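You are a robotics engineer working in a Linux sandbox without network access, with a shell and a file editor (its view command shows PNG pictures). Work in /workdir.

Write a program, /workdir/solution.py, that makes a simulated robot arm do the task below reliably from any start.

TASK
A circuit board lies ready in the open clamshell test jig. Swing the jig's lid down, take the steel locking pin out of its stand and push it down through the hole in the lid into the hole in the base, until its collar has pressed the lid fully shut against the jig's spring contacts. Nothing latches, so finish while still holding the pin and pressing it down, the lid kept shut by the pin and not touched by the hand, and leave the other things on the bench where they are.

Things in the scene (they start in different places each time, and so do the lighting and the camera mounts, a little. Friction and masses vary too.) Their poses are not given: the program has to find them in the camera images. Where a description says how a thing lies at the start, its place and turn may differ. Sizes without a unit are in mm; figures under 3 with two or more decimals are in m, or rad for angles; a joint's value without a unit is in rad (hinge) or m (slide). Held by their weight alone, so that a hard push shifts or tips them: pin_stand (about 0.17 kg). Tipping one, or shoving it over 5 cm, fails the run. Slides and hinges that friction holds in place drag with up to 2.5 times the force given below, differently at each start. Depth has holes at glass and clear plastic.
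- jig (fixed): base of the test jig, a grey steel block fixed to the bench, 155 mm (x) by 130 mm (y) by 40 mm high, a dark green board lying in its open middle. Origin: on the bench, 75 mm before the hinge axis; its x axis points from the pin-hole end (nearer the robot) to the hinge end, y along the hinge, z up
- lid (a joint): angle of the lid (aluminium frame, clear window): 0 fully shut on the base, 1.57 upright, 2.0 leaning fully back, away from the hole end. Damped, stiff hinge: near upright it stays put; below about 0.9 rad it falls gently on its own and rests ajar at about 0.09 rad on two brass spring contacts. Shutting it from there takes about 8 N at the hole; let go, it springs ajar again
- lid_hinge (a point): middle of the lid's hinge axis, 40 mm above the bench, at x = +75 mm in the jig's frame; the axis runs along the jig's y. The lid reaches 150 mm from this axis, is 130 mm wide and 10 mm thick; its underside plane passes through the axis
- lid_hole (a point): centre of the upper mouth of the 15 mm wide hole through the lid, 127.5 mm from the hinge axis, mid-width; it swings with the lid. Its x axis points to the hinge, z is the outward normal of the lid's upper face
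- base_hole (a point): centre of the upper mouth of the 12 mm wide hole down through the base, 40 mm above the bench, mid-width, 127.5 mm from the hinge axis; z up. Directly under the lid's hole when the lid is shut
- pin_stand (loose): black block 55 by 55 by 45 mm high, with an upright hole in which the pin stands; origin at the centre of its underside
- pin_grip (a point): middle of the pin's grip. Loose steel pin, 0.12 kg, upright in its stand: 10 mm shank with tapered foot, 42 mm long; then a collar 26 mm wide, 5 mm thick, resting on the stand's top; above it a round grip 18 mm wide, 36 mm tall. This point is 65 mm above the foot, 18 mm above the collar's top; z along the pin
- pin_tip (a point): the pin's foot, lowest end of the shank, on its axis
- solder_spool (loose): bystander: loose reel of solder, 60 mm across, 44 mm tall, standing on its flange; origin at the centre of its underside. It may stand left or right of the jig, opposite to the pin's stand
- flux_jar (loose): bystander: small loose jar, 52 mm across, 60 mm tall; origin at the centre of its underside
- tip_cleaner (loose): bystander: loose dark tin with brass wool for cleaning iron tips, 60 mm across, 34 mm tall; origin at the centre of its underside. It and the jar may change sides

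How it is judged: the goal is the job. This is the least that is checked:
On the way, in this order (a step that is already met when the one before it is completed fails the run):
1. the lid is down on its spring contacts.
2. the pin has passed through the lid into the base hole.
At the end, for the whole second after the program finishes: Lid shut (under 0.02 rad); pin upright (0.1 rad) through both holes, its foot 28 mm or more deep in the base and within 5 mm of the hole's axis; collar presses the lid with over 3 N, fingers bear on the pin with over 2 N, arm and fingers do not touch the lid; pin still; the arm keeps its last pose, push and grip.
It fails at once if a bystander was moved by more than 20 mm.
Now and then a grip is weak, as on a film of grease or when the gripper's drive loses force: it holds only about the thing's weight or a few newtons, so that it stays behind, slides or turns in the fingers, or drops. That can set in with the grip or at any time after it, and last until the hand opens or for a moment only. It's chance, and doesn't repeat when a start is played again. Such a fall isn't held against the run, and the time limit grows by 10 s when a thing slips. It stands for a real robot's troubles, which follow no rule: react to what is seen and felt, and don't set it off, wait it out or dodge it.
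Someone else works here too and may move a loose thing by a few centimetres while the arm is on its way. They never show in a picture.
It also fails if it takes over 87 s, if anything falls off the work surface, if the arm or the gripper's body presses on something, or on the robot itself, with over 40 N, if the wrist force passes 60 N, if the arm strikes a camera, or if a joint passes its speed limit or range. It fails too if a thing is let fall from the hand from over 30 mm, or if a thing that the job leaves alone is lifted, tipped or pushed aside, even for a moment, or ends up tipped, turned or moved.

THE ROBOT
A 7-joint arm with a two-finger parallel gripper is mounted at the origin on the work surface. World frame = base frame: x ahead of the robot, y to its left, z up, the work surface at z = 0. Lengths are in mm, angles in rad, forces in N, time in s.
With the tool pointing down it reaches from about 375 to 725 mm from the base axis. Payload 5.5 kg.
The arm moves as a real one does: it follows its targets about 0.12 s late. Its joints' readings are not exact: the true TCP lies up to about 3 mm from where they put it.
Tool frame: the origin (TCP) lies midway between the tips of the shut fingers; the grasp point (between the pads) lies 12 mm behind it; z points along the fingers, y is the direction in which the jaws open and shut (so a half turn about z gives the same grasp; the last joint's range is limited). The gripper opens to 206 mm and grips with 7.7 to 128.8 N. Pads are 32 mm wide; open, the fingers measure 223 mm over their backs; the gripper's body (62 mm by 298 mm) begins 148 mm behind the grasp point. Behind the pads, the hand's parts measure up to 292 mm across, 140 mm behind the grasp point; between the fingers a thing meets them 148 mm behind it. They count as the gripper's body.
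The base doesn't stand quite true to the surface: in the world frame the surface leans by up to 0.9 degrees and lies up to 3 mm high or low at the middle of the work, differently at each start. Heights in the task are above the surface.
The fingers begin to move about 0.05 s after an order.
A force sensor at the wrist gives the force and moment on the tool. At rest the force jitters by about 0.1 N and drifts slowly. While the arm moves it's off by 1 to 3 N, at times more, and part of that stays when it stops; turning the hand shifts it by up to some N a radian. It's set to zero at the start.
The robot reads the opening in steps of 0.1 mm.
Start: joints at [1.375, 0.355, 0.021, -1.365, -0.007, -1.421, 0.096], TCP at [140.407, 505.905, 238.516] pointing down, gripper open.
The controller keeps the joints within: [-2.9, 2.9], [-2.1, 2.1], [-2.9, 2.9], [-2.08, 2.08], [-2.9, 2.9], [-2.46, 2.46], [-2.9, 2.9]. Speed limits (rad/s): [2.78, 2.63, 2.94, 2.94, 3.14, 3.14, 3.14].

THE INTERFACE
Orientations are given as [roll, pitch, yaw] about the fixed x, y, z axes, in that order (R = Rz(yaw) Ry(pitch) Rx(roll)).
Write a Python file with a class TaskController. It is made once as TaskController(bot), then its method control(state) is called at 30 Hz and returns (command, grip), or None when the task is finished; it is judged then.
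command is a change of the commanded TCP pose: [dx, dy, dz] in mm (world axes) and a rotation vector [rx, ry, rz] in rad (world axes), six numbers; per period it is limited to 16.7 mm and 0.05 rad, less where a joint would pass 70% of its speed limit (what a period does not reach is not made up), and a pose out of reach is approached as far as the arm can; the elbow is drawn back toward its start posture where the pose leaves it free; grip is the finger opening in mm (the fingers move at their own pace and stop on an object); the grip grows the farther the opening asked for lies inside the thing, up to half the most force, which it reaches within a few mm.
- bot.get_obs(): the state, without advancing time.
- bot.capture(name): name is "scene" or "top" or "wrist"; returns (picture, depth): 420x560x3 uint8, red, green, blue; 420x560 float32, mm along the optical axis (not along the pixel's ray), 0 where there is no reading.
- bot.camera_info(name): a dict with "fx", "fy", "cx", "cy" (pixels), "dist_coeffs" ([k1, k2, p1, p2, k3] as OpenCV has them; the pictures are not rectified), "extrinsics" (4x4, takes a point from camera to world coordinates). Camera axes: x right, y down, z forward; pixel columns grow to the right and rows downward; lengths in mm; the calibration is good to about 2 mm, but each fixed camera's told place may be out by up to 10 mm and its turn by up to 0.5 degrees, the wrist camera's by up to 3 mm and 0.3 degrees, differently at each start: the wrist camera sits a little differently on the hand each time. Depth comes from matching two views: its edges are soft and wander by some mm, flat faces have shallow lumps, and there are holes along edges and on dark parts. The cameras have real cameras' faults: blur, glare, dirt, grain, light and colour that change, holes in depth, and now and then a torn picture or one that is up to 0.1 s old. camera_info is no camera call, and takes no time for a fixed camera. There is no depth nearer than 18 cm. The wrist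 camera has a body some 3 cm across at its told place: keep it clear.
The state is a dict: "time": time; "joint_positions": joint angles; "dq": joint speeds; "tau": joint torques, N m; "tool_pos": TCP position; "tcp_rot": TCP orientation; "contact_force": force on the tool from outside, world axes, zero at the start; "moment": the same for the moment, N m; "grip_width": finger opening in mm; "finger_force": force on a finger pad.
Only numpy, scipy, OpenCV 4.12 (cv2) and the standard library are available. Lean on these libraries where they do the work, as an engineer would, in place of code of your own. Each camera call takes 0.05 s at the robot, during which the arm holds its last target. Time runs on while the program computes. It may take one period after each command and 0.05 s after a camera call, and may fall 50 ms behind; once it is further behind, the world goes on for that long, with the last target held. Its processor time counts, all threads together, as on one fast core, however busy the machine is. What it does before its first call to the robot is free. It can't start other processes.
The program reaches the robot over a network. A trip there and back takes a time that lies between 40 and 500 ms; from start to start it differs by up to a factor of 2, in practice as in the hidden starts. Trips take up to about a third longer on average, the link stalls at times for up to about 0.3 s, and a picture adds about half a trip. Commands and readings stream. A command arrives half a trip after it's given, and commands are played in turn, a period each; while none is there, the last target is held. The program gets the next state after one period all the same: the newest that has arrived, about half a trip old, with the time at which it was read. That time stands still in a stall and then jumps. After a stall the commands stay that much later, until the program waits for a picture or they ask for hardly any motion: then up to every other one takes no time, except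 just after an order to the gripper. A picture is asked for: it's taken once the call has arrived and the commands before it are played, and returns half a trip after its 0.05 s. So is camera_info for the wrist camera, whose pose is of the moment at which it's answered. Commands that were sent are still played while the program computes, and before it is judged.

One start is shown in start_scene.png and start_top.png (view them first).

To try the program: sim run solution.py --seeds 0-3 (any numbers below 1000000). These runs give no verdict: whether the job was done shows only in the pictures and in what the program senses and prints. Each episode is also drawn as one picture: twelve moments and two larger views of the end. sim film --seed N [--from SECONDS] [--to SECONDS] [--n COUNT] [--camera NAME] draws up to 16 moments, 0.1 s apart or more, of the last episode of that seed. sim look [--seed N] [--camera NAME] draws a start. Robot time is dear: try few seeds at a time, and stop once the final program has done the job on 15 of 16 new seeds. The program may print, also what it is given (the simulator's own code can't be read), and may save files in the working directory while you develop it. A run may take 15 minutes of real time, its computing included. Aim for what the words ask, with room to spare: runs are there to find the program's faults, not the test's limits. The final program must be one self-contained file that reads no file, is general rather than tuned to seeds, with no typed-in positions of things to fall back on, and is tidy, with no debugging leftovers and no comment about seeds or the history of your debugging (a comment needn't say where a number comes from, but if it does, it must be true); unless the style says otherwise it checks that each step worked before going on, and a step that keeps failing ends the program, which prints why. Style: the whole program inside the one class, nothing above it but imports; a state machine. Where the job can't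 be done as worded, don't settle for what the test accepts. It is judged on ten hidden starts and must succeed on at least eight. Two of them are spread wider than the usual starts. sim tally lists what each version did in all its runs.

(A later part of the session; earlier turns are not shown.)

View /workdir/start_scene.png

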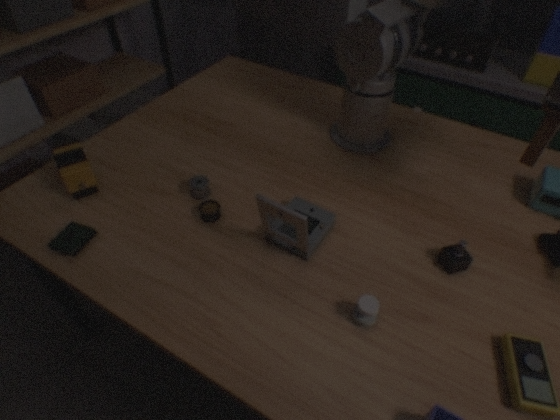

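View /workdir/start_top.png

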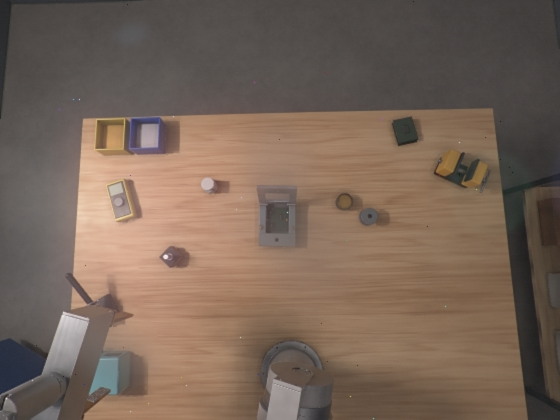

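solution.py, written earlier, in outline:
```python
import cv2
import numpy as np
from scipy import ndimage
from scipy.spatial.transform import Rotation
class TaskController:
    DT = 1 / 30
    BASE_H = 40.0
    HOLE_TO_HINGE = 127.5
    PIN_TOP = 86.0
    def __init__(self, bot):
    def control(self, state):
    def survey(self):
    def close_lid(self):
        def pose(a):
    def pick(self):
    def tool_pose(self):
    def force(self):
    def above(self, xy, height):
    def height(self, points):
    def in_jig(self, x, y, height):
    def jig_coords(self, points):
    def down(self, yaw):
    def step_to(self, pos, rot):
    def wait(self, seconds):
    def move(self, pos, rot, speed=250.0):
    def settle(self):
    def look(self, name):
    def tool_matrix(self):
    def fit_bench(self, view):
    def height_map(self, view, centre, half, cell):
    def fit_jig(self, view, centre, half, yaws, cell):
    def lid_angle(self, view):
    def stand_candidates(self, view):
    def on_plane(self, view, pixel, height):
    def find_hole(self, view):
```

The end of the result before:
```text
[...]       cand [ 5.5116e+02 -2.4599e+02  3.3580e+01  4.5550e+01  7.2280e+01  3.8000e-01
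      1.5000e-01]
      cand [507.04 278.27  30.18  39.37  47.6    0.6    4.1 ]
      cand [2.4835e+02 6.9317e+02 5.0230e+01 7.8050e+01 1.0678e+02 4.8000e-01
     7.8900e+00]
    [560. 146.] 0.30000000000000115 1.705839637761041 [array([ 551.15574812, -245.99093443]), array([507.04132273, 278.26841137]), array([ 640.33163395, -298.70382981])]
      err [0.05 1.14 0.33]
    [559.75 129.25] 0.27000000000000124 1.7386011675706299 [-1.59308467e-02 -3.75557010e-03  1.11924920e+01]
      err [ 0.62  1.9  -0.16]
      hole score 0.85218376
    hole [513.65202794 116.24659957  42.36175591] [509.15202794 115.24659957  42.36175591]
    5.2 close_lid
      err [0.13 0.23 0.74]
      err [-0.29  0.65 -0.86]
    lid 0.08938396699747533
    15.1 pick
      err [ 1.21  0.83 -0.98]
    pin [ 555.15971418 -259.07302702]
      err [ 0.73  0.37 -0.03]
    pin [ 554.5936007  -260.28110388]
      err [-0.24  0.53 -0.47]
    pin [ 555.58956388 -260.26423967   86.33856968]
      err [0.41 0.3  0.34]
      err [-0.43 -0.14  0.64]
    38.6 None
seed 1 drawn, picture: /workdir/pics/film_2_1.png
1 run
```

```bash
cd /workdir; cat > dev/show.py <<'E'
import pickle,sys,cv2,numpy as np
R=pickle.load(open(sys.argv[1],'rb'))
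x0,x1,y0,y1=map(int,sys.argv[3].split(','));k=float(sys.argv[4])
rows=[]
for i in map(int,sys.argv[2].split(',')):
    e=R['pics'][i];d=e['d'][y0:y1,x0:x1]
    h=cv2.applyColorMap(np.clip((d-190)*1.3,0,255).astype(np.uint8),cv2.COLORMAP_TURBO);h[d==0]=0
    rows.append(cv2.resize(np.vstack([e['im'][y0:y1,x0:x1,::-1],h]),None,fx=k,fy=k,interpolation=cv2.INTER_CUBIC))
cv2.imwrite('dev/v.png',np.hstack(rows))
print([(i,e['n'],e['state']) for i,e in enumerate(R['pics'])])
E
cat > dev/log.py <<'E'
import pickle,sys,numpy as np
np.set_printoptions(precision=2,suppress=True,linewidth=200)
R=pickle.load(open(sys.argv[1],'rb'));a,b,n=float(sys.argv[2]),float(sys.argv[3]),int(sys.argv[4])
for o,s,c,g in [l for l in R['log'] if a<=l[0]['time']<=b][::n]:
    print('%.2f'%o['time'],s,o['tool_pos'],o['tool_pos']-c,'F',o['contact_force'],'M',o['moment'],'%.1f %.1f %.1f'%(g,o['grip_width'],o['finger_force']))
E
python3 dev/show.py dev/rec/2236715.pkl 2,6,7,8,10 240,380,170,330 2.8; python3 dev/log.py dev/rec/2236715.pkl 8 13 6;python3 dev/log.py dev/rec/2236715.pkl 21 40 5
```

View /workdir/dev/v.png

View /workdir/pics/film_2_1.png

```text
[(0, 'top', 'survey'), (1, 'wrist', 'survey'), (2, 'wrist', 'survey'), (3, 'scene', 'close_lid'), (4, 'wrist', 'close_lid'), (5, 'wrist', 'pick'), (6, 'wrist', 'pick'), (7, 'wrist', 'pick'), (8, 'wrist', 'pick'), (9, 'wrist', 'pick'), (10, 'wrist', 'pick'), (11, 'scene', 'pick'), (12, 'wrist', 'pick')]
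8.03 close_lid [626.87 148.02 222.  ] [ 0.17  0.49 18.84] F [1.65 1.47 0.79] M [ 0.   -0.09 -0.01] 126.2 126.3 0.0
8.22 close_lid [630.91 145.24 208.82] [ 4.21 -2.29 35.88] F [1.72 1.73 1.39] M [ 0.02 -0.1  -0.02] 126.2 126.3 0.0
8.43 close_lid [625.91 143.78 175.53] [-0.79 -3.75 10.72] F [ 0.66  1.04 -1.46] M [-0.01  0.02 -0.01] 126.2 126.3 0.0
8.62 close_lid [625.22 145.53 164.41] [-1.47 -2.01 -0.4 ] F [ 0.92  1.53 -0.59] M [-0.   -0.02 -0.01] 126.2 126.3 0.0
8.82 close_lid [626.24 147.41 165.55] [-0.46 -0.12  0.73] F [0.78 1.21 0.26] M [ 0.   -0.01 -0.01] 126.2 126.3 0.0
9.17 close_lid [626.68 147.77 165.13] [0.34 0.34 0.31] F [0.73 1.02 0.01] M [-0.    0.   -0.01] 126.2 126.3 0.0
9.37 close_lid [626.8  148.19 165.13] [5.17 2.06 0.23] F [0.87 1.32 0.26] M [ 0.01  0.   -0.02] 126.2 126.3 0.0
9.57 close_lid [623.92 147.08 163.19] [ 9.5   2.95 -1.84] F [1.74 1.56 0.02] M [ 0.   -0.06 -0.01] 126.2 126.3 0.0
9.75 close_lid [614.66 144.49 163.82] [ 4.96  1.66 -1.29] F [0.55 1.43 0.49] M [-0.    0.04 -0.01] 126.2 126.3 0.0
9.96 close_lid [609.99 143.21 165.98] [ 6.52  2.1  -0.89] F [ 0.41  1.06 -0.13] M [-0.02  0.05 -0.02] 120.8 126.3 0.0
10.16 close_lid [606.08 142.62 166.57] [14.36  4.77 -2.44] F [4.68 1.86 1.37] M [ 0.2  -0.74 -0.04] 109.9 120.1 0.7
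10.37 close_lid [591.35 138.06 169.4 ] [9.21 2.86 0.13] F [ 2.53  2.05 -1.2 ] M [ 0.24 -0.31 -0.  ] 99.0 108.8 0.7
10.56 close_lid [583.15 135.71 170.16] [10.5   3.13  2.48] F [ 3.52  1.63 -1.68] M [ 0.07 -0.52 -0.05] 88.1 98.3 0.7
10.77 close_lid [573.2  132.99 168.19] [9.72 2.96 3.91] F [1.34 1.7  1.14] M [ 0.11 -0.17 -0.02] 77.1 87.0 0.4
10.97 close_lid [563.74 130.44 164.71] [8.93 2.8  5.63] F [1.69 1.9  0.48] M [ 0.06 -0.17 -0.01] 66.2 76.0 0.2
11.17 close_lid [555.11 128.08 159.59] [8.24 2.64 7.39] F [1.68 1.38 0.38] M [ 0.09 -0.12 -0.02] 55.3 65.1 0.2
11.37 close_lid [547.14 125.87 152.77] [10.    3.13  9.02] F [1.85 1.92 0.86] M [ 0.08 -0.06 -0.03] 50.0 54.2 0.1
11.56 close_lid [538.65 123.54 144.65] [12.72  3.89 10.79] F [1.29 1.57 0.57] M [ 0.06 -0.05 -0.02] 50.0 50.1 0.2
11.75 close_lid [526.63 120.06 135.29] [10.68  3.18 12.66] F [ 1.02  1.36 -0.02] M [ 0.    0.01 -0.03] 50.0 50.0 0.0
11.97 close_lid [516.37 117.38 123.44] [6.3  2.13 7.02] F [1.56 0.69 0.15] M [ 0.   -0.   -0.03] 50.0 50.0 0.0
12.17 close_lid [507.93 114.89 115.32] [ -2.14  -0.36 -24.01] F [ 0.65  1.34 -1.73] M [-0.03  0.05 -0.01] 50.0 50.0 0.0
12.36 close_lid [509.04 115.2  135.74] [ -1.03  -0.06 -23.24] F [ 0.89  1.16 -0.38] M [-0.01  0.02 -0.01] 50.0 50.0 0.0
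12.57 close_lid [513.53 116.29 160.8 ] [3.38 1.02 1.27] F [1.37 1.23 2.59] M [-0.02 -0.02 -0.01] 120.0 51.0 0.0
12.77 close_lid [511.18 116.53 161.73] [0.79 1.19 2.01] F [0.32 1.17 0.49] M [ 0.02  0.02 -0.  ] 120.0 94.5 0.0
12.95 close_lid [509.84 115.4  161.62] [-0.96 -0.06  1.57] F [0.96 1.12 0.51] M [-0.02  0.02 -0.01] 120.0 119.2 0.0
21.01 pick [ 554.96 -259.98   56.47] [0.36 0.3  0.12] F [-2.59 -0.41  0.22] M [ 0.01  0.02 -0.01] 70.0 70.0 0.0
21.18 pick [ 554.42 -259.77   55.95] [-0.18  0.51 -0.4 ] F [-2.32 -0.45 -0.18] M [ 0.    0.05 -0.01] 70.0 70.0 0.0
21.48 pick [ 554.26 -259.69   55.59] [-0.33  0.59 -0.76] F [-2.45 -0.39 -0.07] M [-0.01  0.03 -0.02] 0.0 68.2 0.0
21.64 pick [ 554.15 -259.72   55.44] [-0.45  0.56 -0.91] F [-2.27 -0.39  0.17] M [-0.01  0.02 -0.01] 0.0 34.0 0.0
21.81 pick [ 554.34 -259.6    55.68] [-0.26  0.68 -0.67] F [-2.44 -0.34 -1.14] M [ 0.01  0.06 -0.  ] 0.0 16.9 64.4
21.98 pick [ 554.58 -259.77   56.46] [-0.01  0.51  0.11] F [-2.93  0.11 -1.49] M [ 0.13  0.11 -0.01] 0.0 16.9 64.4
22.15 pick [ 554.67 -259.83   56.69] [0.08 0.45 0.34] F [-2.87  0.12 -1.39] M [ 0.14  0.11 -0.  ] 0.0 16.9 64.4
22.32 pick [ 554.65 -259.84   56.71] [0.06 0.45 0.36] F [-2.65 -0.03 -1.47] M [0.15 0.1  0.  ] 0.0 16.9 64.4
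22.48 pick [ 554.63 -259.84   56.75] [0.04 0.44 0.4 ] F [-2.52  0.15 -1.49] M [ 0.13  0.09 -0.  ] 0.0 16.9 64.4
22.80 pick [ 554.82 -259.94   56.76] [ 0.23  0.34 -1.06] F [-2.91  0.2  -1.3 ] M [ 0.12  0.15 -0.  ] 0.0 16.9 64.4
22.97 pick [ 555.04 -260.14   57.23] [ 0.44  0.14 -6.35] F [-2.93  0.29 -1.48] M [0.1  0.17 0.  ] 0.0 16.9 64.4
23.13 pick [ 553.82 -259.42   60.45] [ -0.77   0.86 -12.6 ] F [-3.15 -0.06 -2.54] M [0.03 0.11 0.01] 0.0 16.9 64.4
23.30 pick [ 554.06 -259.65   70.2 ] [ -0.54   0.63 -14.88] F [-2.37  0.05 -1.04] M [-0.    0.05 -0.01] 0.0 16.9 64.4
23.47 pick [ 555.18 -260.1    82.79] [  0.59   0.18 -15.42] F [-2.24 -0.24 -1.33] M [0.01 0.04 0.  ] 0.0 16.9 64.4
23.62 pick [ 554.87 -259.95   95.05] [  0.28   0.33 -15.82] F [-2.6  -0.69 -1.44] M [0.   0.05 0.  ] 0.0 16.9 64.4
23.80 pick [ 554.99 -260.    108.66] [  0.39   0.28 -12.86] F [-2.22 -0.63 -1.39] M [0.   0.04 0.  ] 0.0 16.9 64.4
23.96 pick [ 555.05 -260.02  119.4 ] [ 0.46  0.26 -9.48] F [-2.17  0.19 -1.49] M [ 0.01  0.04 -0.  ] 0.0 16.9 64.4
24.13 pick [ 554.99 -260.    128.01] [ 0.4   0.28 -4.05] F [-2.91 -0.05 -0.78] M [0.01 0.06 0.  ] 0.0 16.9 64.4
24.30 pick [ 554.94 -259.97  132.11] [ 0.34  0.31 -0.04] F [-2.37 -0.19 -0.72] M [ 0.01  0.06 -0.01] 0.0 16.9 64.4
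24.46 pick [ 554.81 -259.92  132.54] [0.21 0.36 0.39] F [-2.78  0.01 -1.4 ] M [0.01 0.06 0.01] 0.0 16.9 64.4
24.63 pick [ 554.9  -259.95  132.5 ] [0.31 0.34 0.35] F [-2.56  0.1  -1.37] M [ 0.    0.05 -0.  ] 0.0 16.9 64.4
24.80 pick [ 555.01 -259.98  132.5 ] [0.4  0.23 0.34] F [-2.78  0.2  -1.78] M [ 0.01  0.08 -0.  ] 0.0 16.9 64.4
25.12 pick [ 555.28 -260.11  133.05] [ 0.1  -2.36  0.89] F [-2.49 -0.14 -1.42] M [ 0.01  0.06 -0.  ] 0.0 16.9 64.4
25.28 pick [ 555.51 -259.95  133.35] [-1.   -8.12  1.19] F [-1.9  -0.   -1.23] M [-0.    0.01  0.  ] 0.0 16.9 64.4
25.45 pick [ 554.68 -256.21  133.3 ] [ -3.78 -13.66   1.13] F [-2.61 -1.07 -1.46] M [-0.08  0.07 -0.01] 0.0 16.9 64.4
25.62 pick [ 555.48 -245.18  132.72] [ -5.37 -15.12   0.54] F [-2.74 -0.31 -1.73] M [-0.01  0.1  -0.01] 0.0 16.9 64.4
25.78 pick [ 559.66 -232.38  132.74] [ -3.76 -17.78   0.55] F [-2.67 -0.28 -1.63] M [-0.02  0.03 -0.01] 0.0 16.9 64.4
25.95 pick [ 562.77 -217.29  132.72] [ -3.13 -20.85   0.51] F [-1.93 -0.18 -0.87] M [-0.02  0.04  0.  ] 0.0 16.9 64.4
26.12 pick [ 565.54 -199.62  132.68] [ -2.47 -23.69   0.46] F [-2.62 -0.72 -1.97] M [-0.02  0.05 -0.01] 0.0 16.9 64.4
26.28 pick [ 567.99 -179.5   132.7 ] [ -1.5  -26.     0.46] F [-2.15 -0.82 -1.58] M [-0.02  0.03 -0.01] 0.0 16.9 64.4
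26.44 pick [ 569.83 -157.7   132.62] [ -0.27 -28.12   0.36] F [-2.55 -0.07 -1.67] M [-0.01  0.04 -0.  ] 0.0 16.9 64.4
26.61 pick [ 570.89 -133.07  132.51] [  1.22 -28.4    0.23] F [-2.19  0.3  -2.  ] M [ 0.01  0.03 -0.  ] 0.0 16.9 64.4
26.78 pick [ 570.25 -107.96  132.63] [  2.15 -28.7    0.33] F [-2.58 -0.33 -1.17] M [-0.    0.05 -0.  ] 0.0 16.9 64.4
26.95 pick [568.63 -84.63 132.7 ] [  3.25 -30.74   0.37] F [-2.79  3.26 -1.21] M [0.34 0.06 0.  ] 0.0 16.9 64.4
27.11 pick [568.82 -78.53 132.94] [  7.28 -49.5    0.59] F [-2.16 -3.11 -1.19] M [-0.27 -0.01 -0.02] 0.0 16.9 64.4
27.28 pick [565.41 -55.59 132.49] [  8.65 -50.44   0.12] F [-3.04 -0.78 -1.53] M [-0.05  0.05 -0.01] 0.0 16.9 64.4
27.45 pick [561.2  -27.17 132.68] [  9.98 -44.49   0.29] F [-2.26  0.47 -2.35] M [ 0.06  0.04 -0.02] 0.0 16.9 64.4
27.61 pick [557.23  -4.69 132.99] [ 12.03 -42.73   0.58] F [-1.95  0.35 -0.67] M [ 0.03  0.02 -0.01] 0.0 16.9 64.4
27.77 pick [551.5   17.16 132.81] [ 12.52 -39.53   0.38] F [-2.66 -0.21 -1.16] M [ 0.02  0.04 -0.  ] 0.0 16.9 64.4
27.95 pick [545.19  38.83 132.82] [ 12.31 -34.23   0.37] F [-2.57 -0.45 -1.49] M [ 0.02  0.05 -0.  ] 0.0 16.9 64.4
28.12 pick [539.02  57.42 132.87] [ 11.82 -29.53   0.42] F [-2.08  0.27 -1.21] M [0.02 0.05 0.  ] 0.0 16.9 64.4
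28.28 pick [532.92  73.72 132.88] [ 10.67 -24.51   0.41] F [-2.27 -0.59 -1.28] M [0.02 0.04 0.  ] 0.0 16.9 64.4
28.44 pick [527.53  86.92 132.89] [  9.28 -19.91   0.41] F [-2.59 -0.29 -1.52] M [ 0.02  0.04 -0.01] 0.0 16.9 64.4
28.62 pick [522.34  98.76 132.9 ] [  6.91 -13.92   0.42] F [-2.67 -0.07 -1.52] M [ 0.03  0.05 -0.  ] 0.0 16.9 64.4
28.77 pick [518.54 106.92 132.9 ] [ 4.64 -8.83  0.42] F [-2.24 -0.24 -1.1 ] M [ 0.03  0.04 -0.  ] 0.0 16.9 64.4
28.95 pick [515.57 113.06 132.91] [ 1.92 -3.19  0.43] F [-2.49  0.3  -1.61] M [0.02 0.06 0.01] 0.0 16.9 64.4
29.11 pick [514.12 115.98 132.91] [ 0.47 -0.27  0.42] F [-2.14  0.39 -1.69] M [ 0.03  0.07 -0.  ] 0.0 16.9 64.4
29.27 pick [513.66 116.44 133.  ] [0.01 0.2  0.51] F [-2.3   0.25 -1.44] M [ 0.01  0.04 -0.  ] 0.0 16.9 64.4
29.45 pick [513.35 116.09 133.1 ] [-0.31 -0.16  0.61] F [-2.32 -0.03 -1.48] M [-0.01  0.04 -0.01] 0.0 16.9 64.4
30.02 pick [514.09 116.68 133.98] [0.44 0.43 3.5 ] F [-2.47 -0.1  -1.45] M [ 0.01  0.04 -0.  ] 0.0 16.9 64.4
30.18 pick [514.47 116.93 132.46] [0.82 0.68 4.48] F [-2.75  0.26 -1.32] M [ 0.01  0.05 -0.  ] 0.0 16.9 64.4
30.35 pick [516.24 117.35 130.27] [2.59 1.1  4.79] F [-2.02  0.03 -1.17] M [0.   0.01 0.01] 0.0 16.9 64.4
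30.52 pick [514.91 117.04 127.  ] [1.26 0.8  4.02] F [-2.33 -0.03 -1.56] M [0.01 0.05 0.01] 0.0 16.9 64.4
30.68 pick [513.93 116.69 123.97] [0.28 0.44 3.49] F [-2.41  0.25 -1.41] M [0.01 0.06 0.01] 0.0 16.9 64.4
30.84 pick [514.05 116.72 121.75] [0.4  0.47 3.77] F [-2.18 -0.04 -1.23] M [-0.01  0.04  0.01] 0.0 16.9 64.4
31.02 pick [513.87 116.65 119.03] [0.22 0.41 3.55] F [-2.45 -0.44 -1.55] M [-0.    0.04 -0.01] 0.0 16.9 64.4
31.18 pick [513.8  116.64 116.48] [0.15 0.39 3.49] F [-2.51  0.04 -1.36] M [0.   0.04 0.  ] 0.0 16.9 64.4
31.33 pick [513.82 116.65 114.24] [0.16 0.4  3.75] F [-2.67 -0.32 -1.6 ] M [-0.01  0.03 -0.01] 0.0 16.9 64.4
31.52 pick [514.17 116.49 111.62] [0.51 0.24 3.64] F [-1.42 -1.17  0.33] M [-0.3  -0.34  0.01] 0.0 16.9 64.4
31.68 pick [514.2  116.43 109.29] [0.55 0.18 3.81] F [-0.92 -1.46  0.64] M [-0.47 -0.57  0.  ] 0.0 16.9 64.4
31.85 pick [514.19 116.38 106.66] [0.53 0.14 3.67] F [-0.56 -2.1   2.26] M [-0.73 -0.77 -0.01] 0.0 16.9 64.4
32.02 pick [514.17 116.35 104.16] [0.52 0.1  3.68] F [ 0.4  -2.87  2.96] M [-1.01 -0.98 -0.01] 0.0 16.9 64.4
32.18 pick [514.4  116.   101.59] [ 0.75 -0.25  3.61] F [ 1.78 -4.17 -0.02] M [-1.39 -1.47 -0.01] 0.0 16.9 64.4
32.34 pick [514.36 115.97  99.2 ] [ 0.71 -0.27  3.71] F [ 2.07 -4.65  0.36] M [-1.61 -1.57 -0.01] 0.0 16.9 64.4
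32.52 pick [514.38 115.97  96.59] [ 0.73 -0.28  3.6 ] F [ 2.04 -4.77  0.42] M [-1.6  -1.59 -0.02] 0.0 16.9 64.4
32.67 pick [514.4  115.96  94.22] [ 0.75 -0.29  3.74] F [ 2.12 -4.95  0.38] M [-1.6  -1.61 -0.01] 0.0 16.9 64.4
32.85 pick [514.42 115.94  91.6 ] [ 0.77 -0.3   3.62] F [ 2.32 -5.01  0.57] M [-1.61 -1.6  -0.01] 0.0 16.9 64.4
33.01 pick [514.47 115.85  89.28] [ 0.82 -0.4   3.8 ] F [ 1.69 -5.65  4.27] M [-1.92 -1.57 -0.02] 0.0 16.9 64.4
33.18 pick [514.65 115.29  86.78] [ 1.   -0.95  3.79] F [ 2.66 -7.03  0.97] M [-2.33 -1.79 -0.03] 0.0 16.9 64.5
33.35 pick [514.65 115.17  84.2 ] [ 1.   -1.07  3.72] F [ 3.04 -7.65  0.7 ] M [-2.56 -1.93 -0.02] 0.0 16.9 64.5
33.51 pick [514.71 115.15  81.86] [ 1.06 -1.09  3.87] F [ 3.03 -7.72  0.91] M [-2.6  -1.96 -0.02] 0.0 16.9 64.5
33.68 pick [514.75 115.12  79.24] [ 1.09 -1.12  3.76] F [ 3.44 -7.92  1.01] M [-2.64 -1.99 -0.02] 0.0 16.9 64.5
33.85 pick [514.78 115.1   76.76] [ 1.12 -1.15  2.38] F [ 3.76 -7.93  0.81] M [-2.64 -2.   -0.02] 0.0 16.9 64.5
34.02 pick [514.7  115.04  75.06] [ 1.04 -1.2   1.43] F [ 3.98 -8.2   0.59] M [-2.65 -2.14 -0.02] 0.0 16.9 64.5
34.18 pick [514.8  115.08  74.46] [ 1.14 -1.17  1.58] F [ 3.76 -8.2   0.86] M [-2.67 -2.   -0.01] 0.0 16.9 64.5
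34.34 pick [514.8  115.07  73.76] [ 1.14 -1.18  1.62] F [ 3.48 -8.46  0.94] M [-2.68 -2.03 -0.03] 0.0 16.9 64.5
34.52 pick [514.8  115.07  72.97] [ 1.15 -1.18  1.58] F [ 3.73 -8.35  1.22] M [-2.68 -2.02 -0.01] 0.0 16.9 64.5
34.68 pick [514.81 115.05  72.22] [ 1.16 -1.2   1.59] F [ 3.6  -8.38  1.15] M [-2.68 -2.02 -0.03] 0.0 16.9 64.5
34.85 pick [514.82 115.05  71.47] [ 1.17 -1.2   1.59] F [ 3.76 -8.41  0.96] M [-2.69 -2.02 -0.02] 0.0 16.9 64.5
35.00 pick [514.89 115.05  70.88] [ 1.24 -1.2   1.75] F [ 3.5  -8.64  3.39] M [-2.67 -1.9  -0.02] 0.0 16.9 64.5
35.18 pick [514.91 115.04  70.11] [ 1.26 -1.2   1.73] F [ 3.21 -8.33  3.86] M [-2.68 -1.89 -0.01] 0.0 16.9 64.5
35.35 pick [514.93 115.04  69.37] [ 1.28 -1.21  1.74] F [ 3.33 -8.31  3.97] M [-2.68 -1.87  0.  ] 0.0 16.9 64.5
35.51 pick [514.94 115.04  68.68] [ 1.28 -1.21  1.8 ] F [ 3.07 -8.46  4.48] M [-2.67 -1.84 -0.01] 0.0 16.9 64.5
35.68 pick [514.95 115.02  67.91] [ 1.3  -1.22  1.78] F [ 3.01 -8.39  4.93] M [-2.68 -1.82 -0.03] 0.0 16.9 64.5
35.83 pick [514.96 115.02  67.25] [ 1.31 -1.23  1.87] F [ 2.86 -7.96  5.07] M [-2.68 -1.82 -0.01] 0.0 16.9 64.5
36.01 pick [514.98 115.01  66.49] [ 1.32 -1.24  1.85] F [ 2.62 -8.31  5.41] M [-2.69 -1.79 -0.01] 0.0 16.9 64.5
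36.18 pick [514.99 115.01  65.72] [ 1.33 -1.24  1.84] F [ 2.72 -8.33  6.16] M [-2.69 -1.77 -0.02] 0.0 16.9 64.4
36.35 pick [514.99 114.99  64.98] [ 1.34 -1.25  1.85] F [ 2.76 -8.41  6.24] M [-2.69 -1.74 -0.01] 0.0 16.9 64.4
36.51 pick [515.   114.99  64.29] [ 1.35 -1.25  1.91] F [ 2.76 -8.59  6.34] M [-2.69 -1.73 -0.02] 0.0 16.9 64.4
36.68 pick [515.02 114.98  63.53] [ 1.37 -1.26  1.89] F [ 2.75 -8.62  6.97] M [-2.7  -1.7  -0.02] 0.0 16.9 64.4
36.85 pick [515.03 114.97  62.79] [ 1.37 -1.27  1.91] F [ 2.89 -8.64  7.16] M [-2.7  -1.67 -0.01] 0.0 16.9 64.4
37.01 pick [515.04 114.96  62.1 ] [ 1.38 -1.28  1.97] F [ 2.63 -8.94  7.86] M [-2.7  -1.64 -0.01] 0.0 16.9 64.4
37.17 pick [515.04 114.95  61.37] [ 1.39 -1.29  1.99] F [ 2.79 -8.74  8.16] M [-2.7  -1.6  -0.02] 0.0 16.9 64.4
37.35 pick [515.04 114.94  60.61] [ 1.39 -1.31  1.98] F [ 2.64 -8.83  8.84] M [-2.7  -1.54 -0.02] 0.0 16.9 64.4
37.52 pick [515.2  114.89  60.34] [ 1.55 -1.36  2.01] F [-0.68 -8.25 22.39] M [-2.41 -0.55 -0.  ] 0.0 16.9 64.4
37.68 pick [515.26 114.88  60.25] [ 1.61 -1.37  1.92] F [-1.88 -8.47 28.19] M [-2.45 -0.15 -0.  ] 0.0 16.9 64.4
37.85 pick [515.26 114.88  60.26] [ 1.61 -1.37  1.93] F [-1.78 -8.63 27.03] M [-2.53 -0.2  -0.  ] 0.0 16.9 64.4
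38.02 pick [515.25 114.88  60.27] [ 1.6  -1.37  1.93] F [-1.4  -8.75 25.75] M [-2.53 -0.28  0.  ] 0.0 16.9 64.4
38.18 pick [515.25 114.88  60.27] [ 1.59 -1.36  1.94] F [-1.18 -8.65 24.42] M [-2.54 -0.33 -0.01] 0.0 16.9 64.4
38.35 pick [515.25 114.89  60.28] [ 1.6  -1.36  1.95] F [-0.99 -8.78 23.58] M [-2.57 -0.4  -0.01] 0.0 16.9 64.4
```

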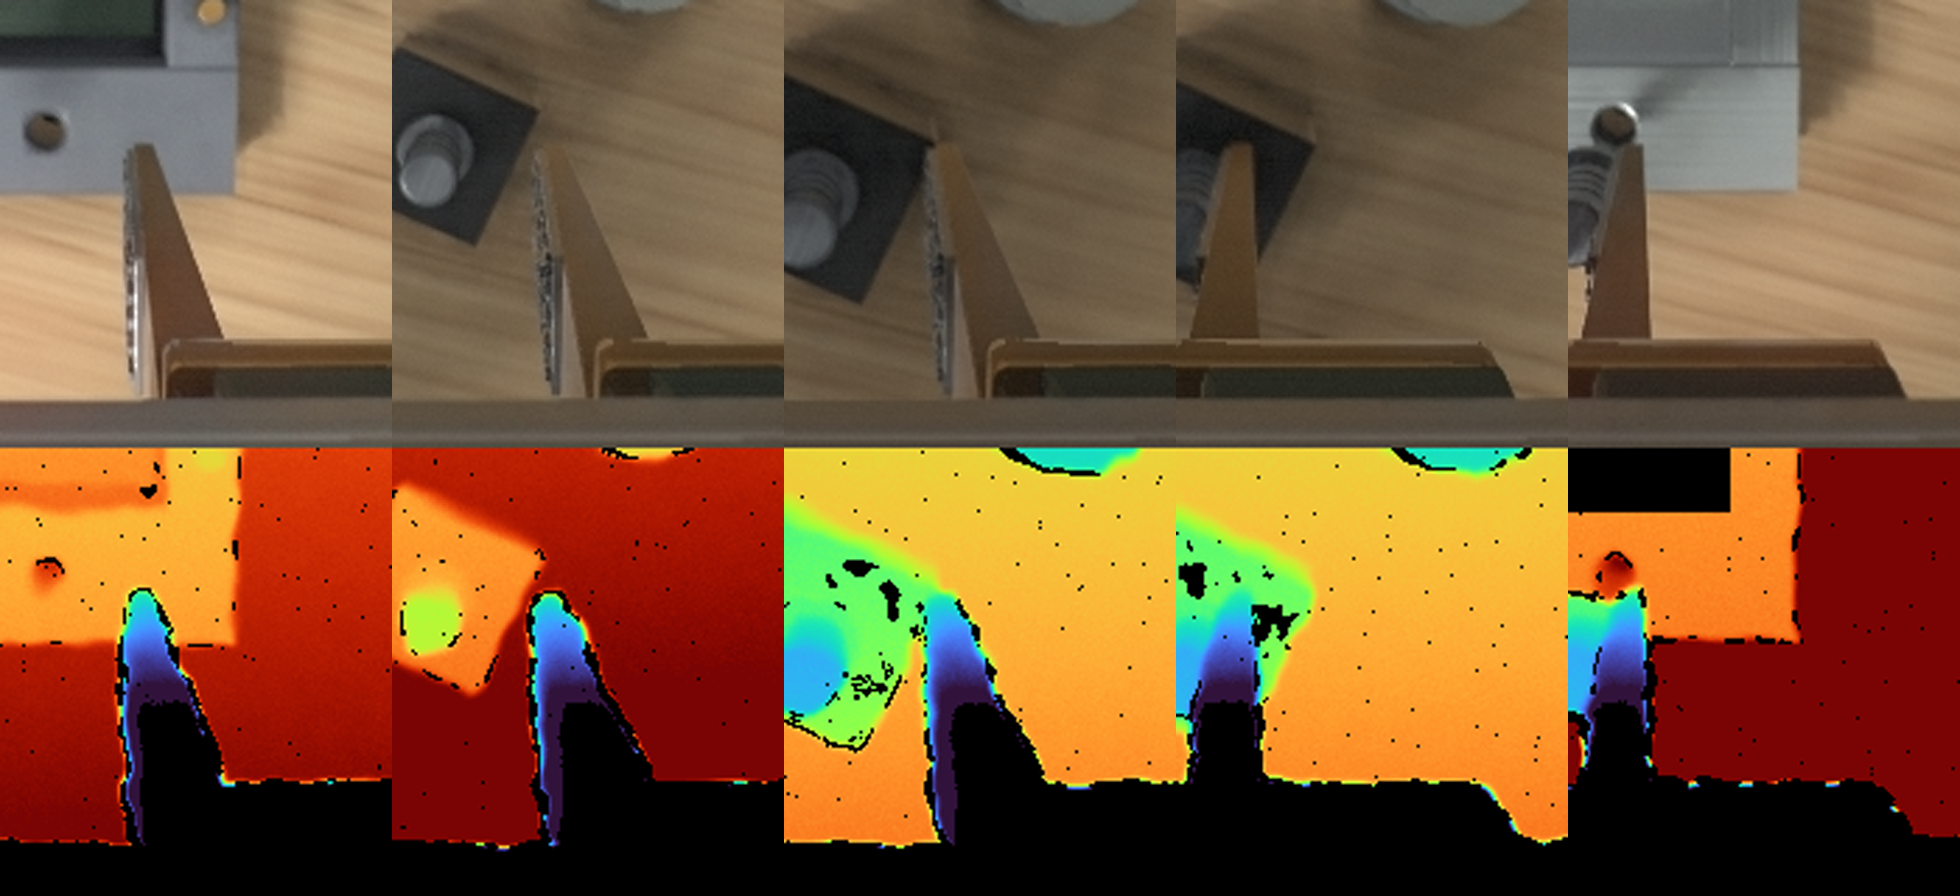

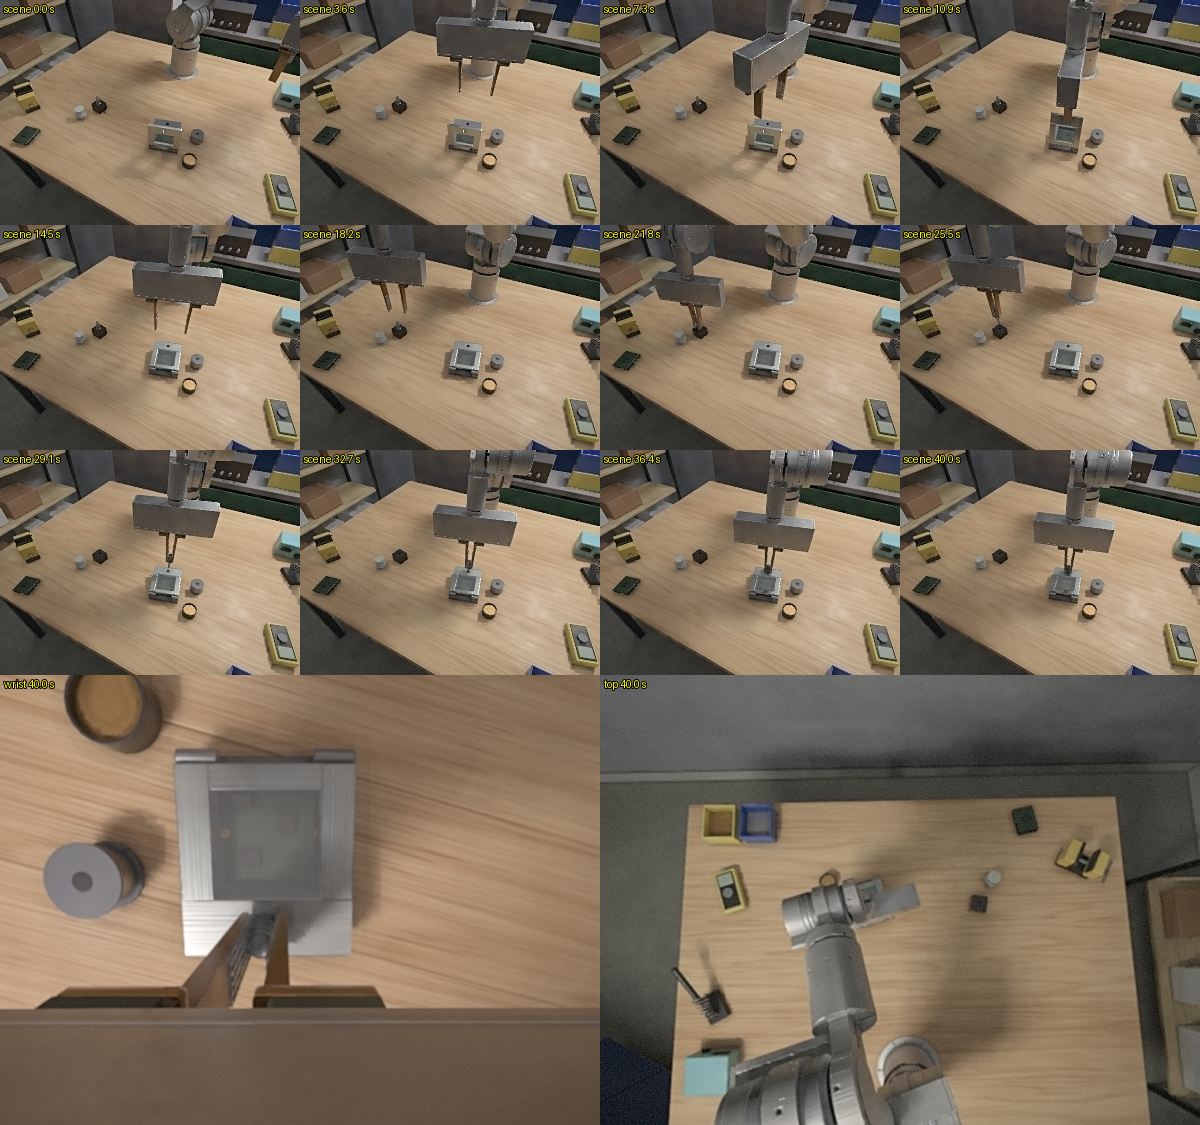

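```bash
cd /workdir; python3 dev/show.py dev/rec/2236715.pkl 7,8,9,10,12 205,295,190,290 4.3
cat > dev/off.py <<'E'
import pickle,sys,cv2,numpy as np,importlib
sys.path.insert(0,'/workdir')
import solution
np.set_printoptions(precision=2,suppress=True,linewidth=200)
class Fake:
    def __init__(s,R): s.R=R; s.o=R['pics'][0]['o']
    def get_obs(s): return s.o
    def camera_info(s,n): s.o=s.R['ci'][n][1]; return s.R['ci'][n][0]
    def capture(s,n): s.o=s.e['o']; return s.e['im'],s.e['d']
def load(f):
    R=pickle.load(open(f,'rb'));b=Fake(R);c=solution.TaskController(b)
    def view(i):
        b.e=R['pics'][i]
        for k,v in b.e['at'].items():
            if k!='mount': setattr(c,k,v)
        return c.look(b.e['n'])
    return c,view,R
E
cat > dev/a.py <<'E'
from off import *
c,view,R=load('dev/rec/2236715.pkl')
for i in(1,2,4,5,6,7,8,9,10,12):
    v=view(i);L=(v['points']-v['tool'][:3,3])@v['tool'][:3,:3];w=c.obs['grip_width']
    s=''
    for sg in(1,-1):
        F=L[v['valid']&(L[...,2]<-8)&(L[...,2]>-45)&(abs(L[...,0])<9)&(abs(L[...,1]*sg-w/2)<8)]
        s+=' %d %.2f'%(len(F),np.median(F[:,1])-sg*w/2) if len(F) else ' -'
    print(i,w,s,c.plane*[1000,1000,1],c.above(c.hole[:2],0)[2] if i>2 else 0)
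    if i>=7:
        m=v['valid']&(abs(L[...,1])<6)&(abs(L[...,0])<25)&(L[...,2]<-25)&(L[...,2]>-40)
        print('   pin',m.sum(),L[m].mean(0),np.percentile(L[m],[3,50,97],axis=0).T.ravel())
E
python3 dev/a.py
```

View /workdir/dev/v.png

```text
[(0, 'top', 'survey'), (1, 'wrist', 'survey'), (2, 'wrist', 'survey'), (3, 'scene', 'close_lid'), (4, 'wrist', 'close_lid'), (5, 'wrist', 'pick'), (6, 'wrist', 'pick'), (7, 'wrist', 'pick'), (8, 'wrist', 'pick'), (9, 'wrist', 'pick'), (10, 'wrist', 'pick'), (11, 'scene', 'pick'), (12, 'wrist', 'pick')]
1 119.952  147 -2.66 413 -3.07 [-15.93  -3.76  11.19] 0
2 59.976  16 -2.97 278 -3.10 [-16.64  -3.93  11.29] 0
4 119.952  159 -2.50 408 -2.61 [-15.31  -3.28  11.36] 3.1191910050336418
5 69.972  41 -2.72 294 -3.16 [-17.67  -2.08  12.06] 2.7444358612017687
6 69.972  31 -2.82 297 -3.42 [-18.36  -1.66  12.1 ] 2.4756310129897336
7 69.972  46 -2.75 286 -3.12 [-18.05  -1.41  11.68] 2.2407696598364897
   pin 373 [  0.96   0.16 -31.62] [ -7.83   1.18   7.71  -5.6    0.25   5.49 -33.5  -32.11 -26.66]
8 16.905  96 -6.59 505 1.95 [-17.99  -1.68  11.69] 2.2564564076866453
   pin 267 [  2.45  -1.84 -32.16] [ -8.24   3.09   9.65  -5.68  -2.14   3.99 -37.61 -32.44 -25.76]
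9 16.905  97 -6.82 475 1.39 [-18.01  -2.    11.97] 2.4833597452811187
   pin 263 [  2.72  -1.94 -31.97] [ -6.47   3.31   9.03  -5.68  -2.22   3.26 -36.21 -32.4  -25.97]
10 16.905  105 -6.72 512 1.56 [-15.43  -3.36  10.95] 2.6353847487499706
   pin 273 [  2.41  -1.76 -32.18] [ -7.18   3.01   8.97  -5.72  -2.06   3.41 -37.86 -32.5  -25.95]
12 16.905  110 -6.34 465 1.42 [-15.73  -3.    10.82] 2.3941904795870883
   pin 284 [  2.97  -1.52 -32.3 ] [ -6.32   3.56   9.83  -5.62  -1.59   4.28 -37.9  -32.68 -25.9 ]
```

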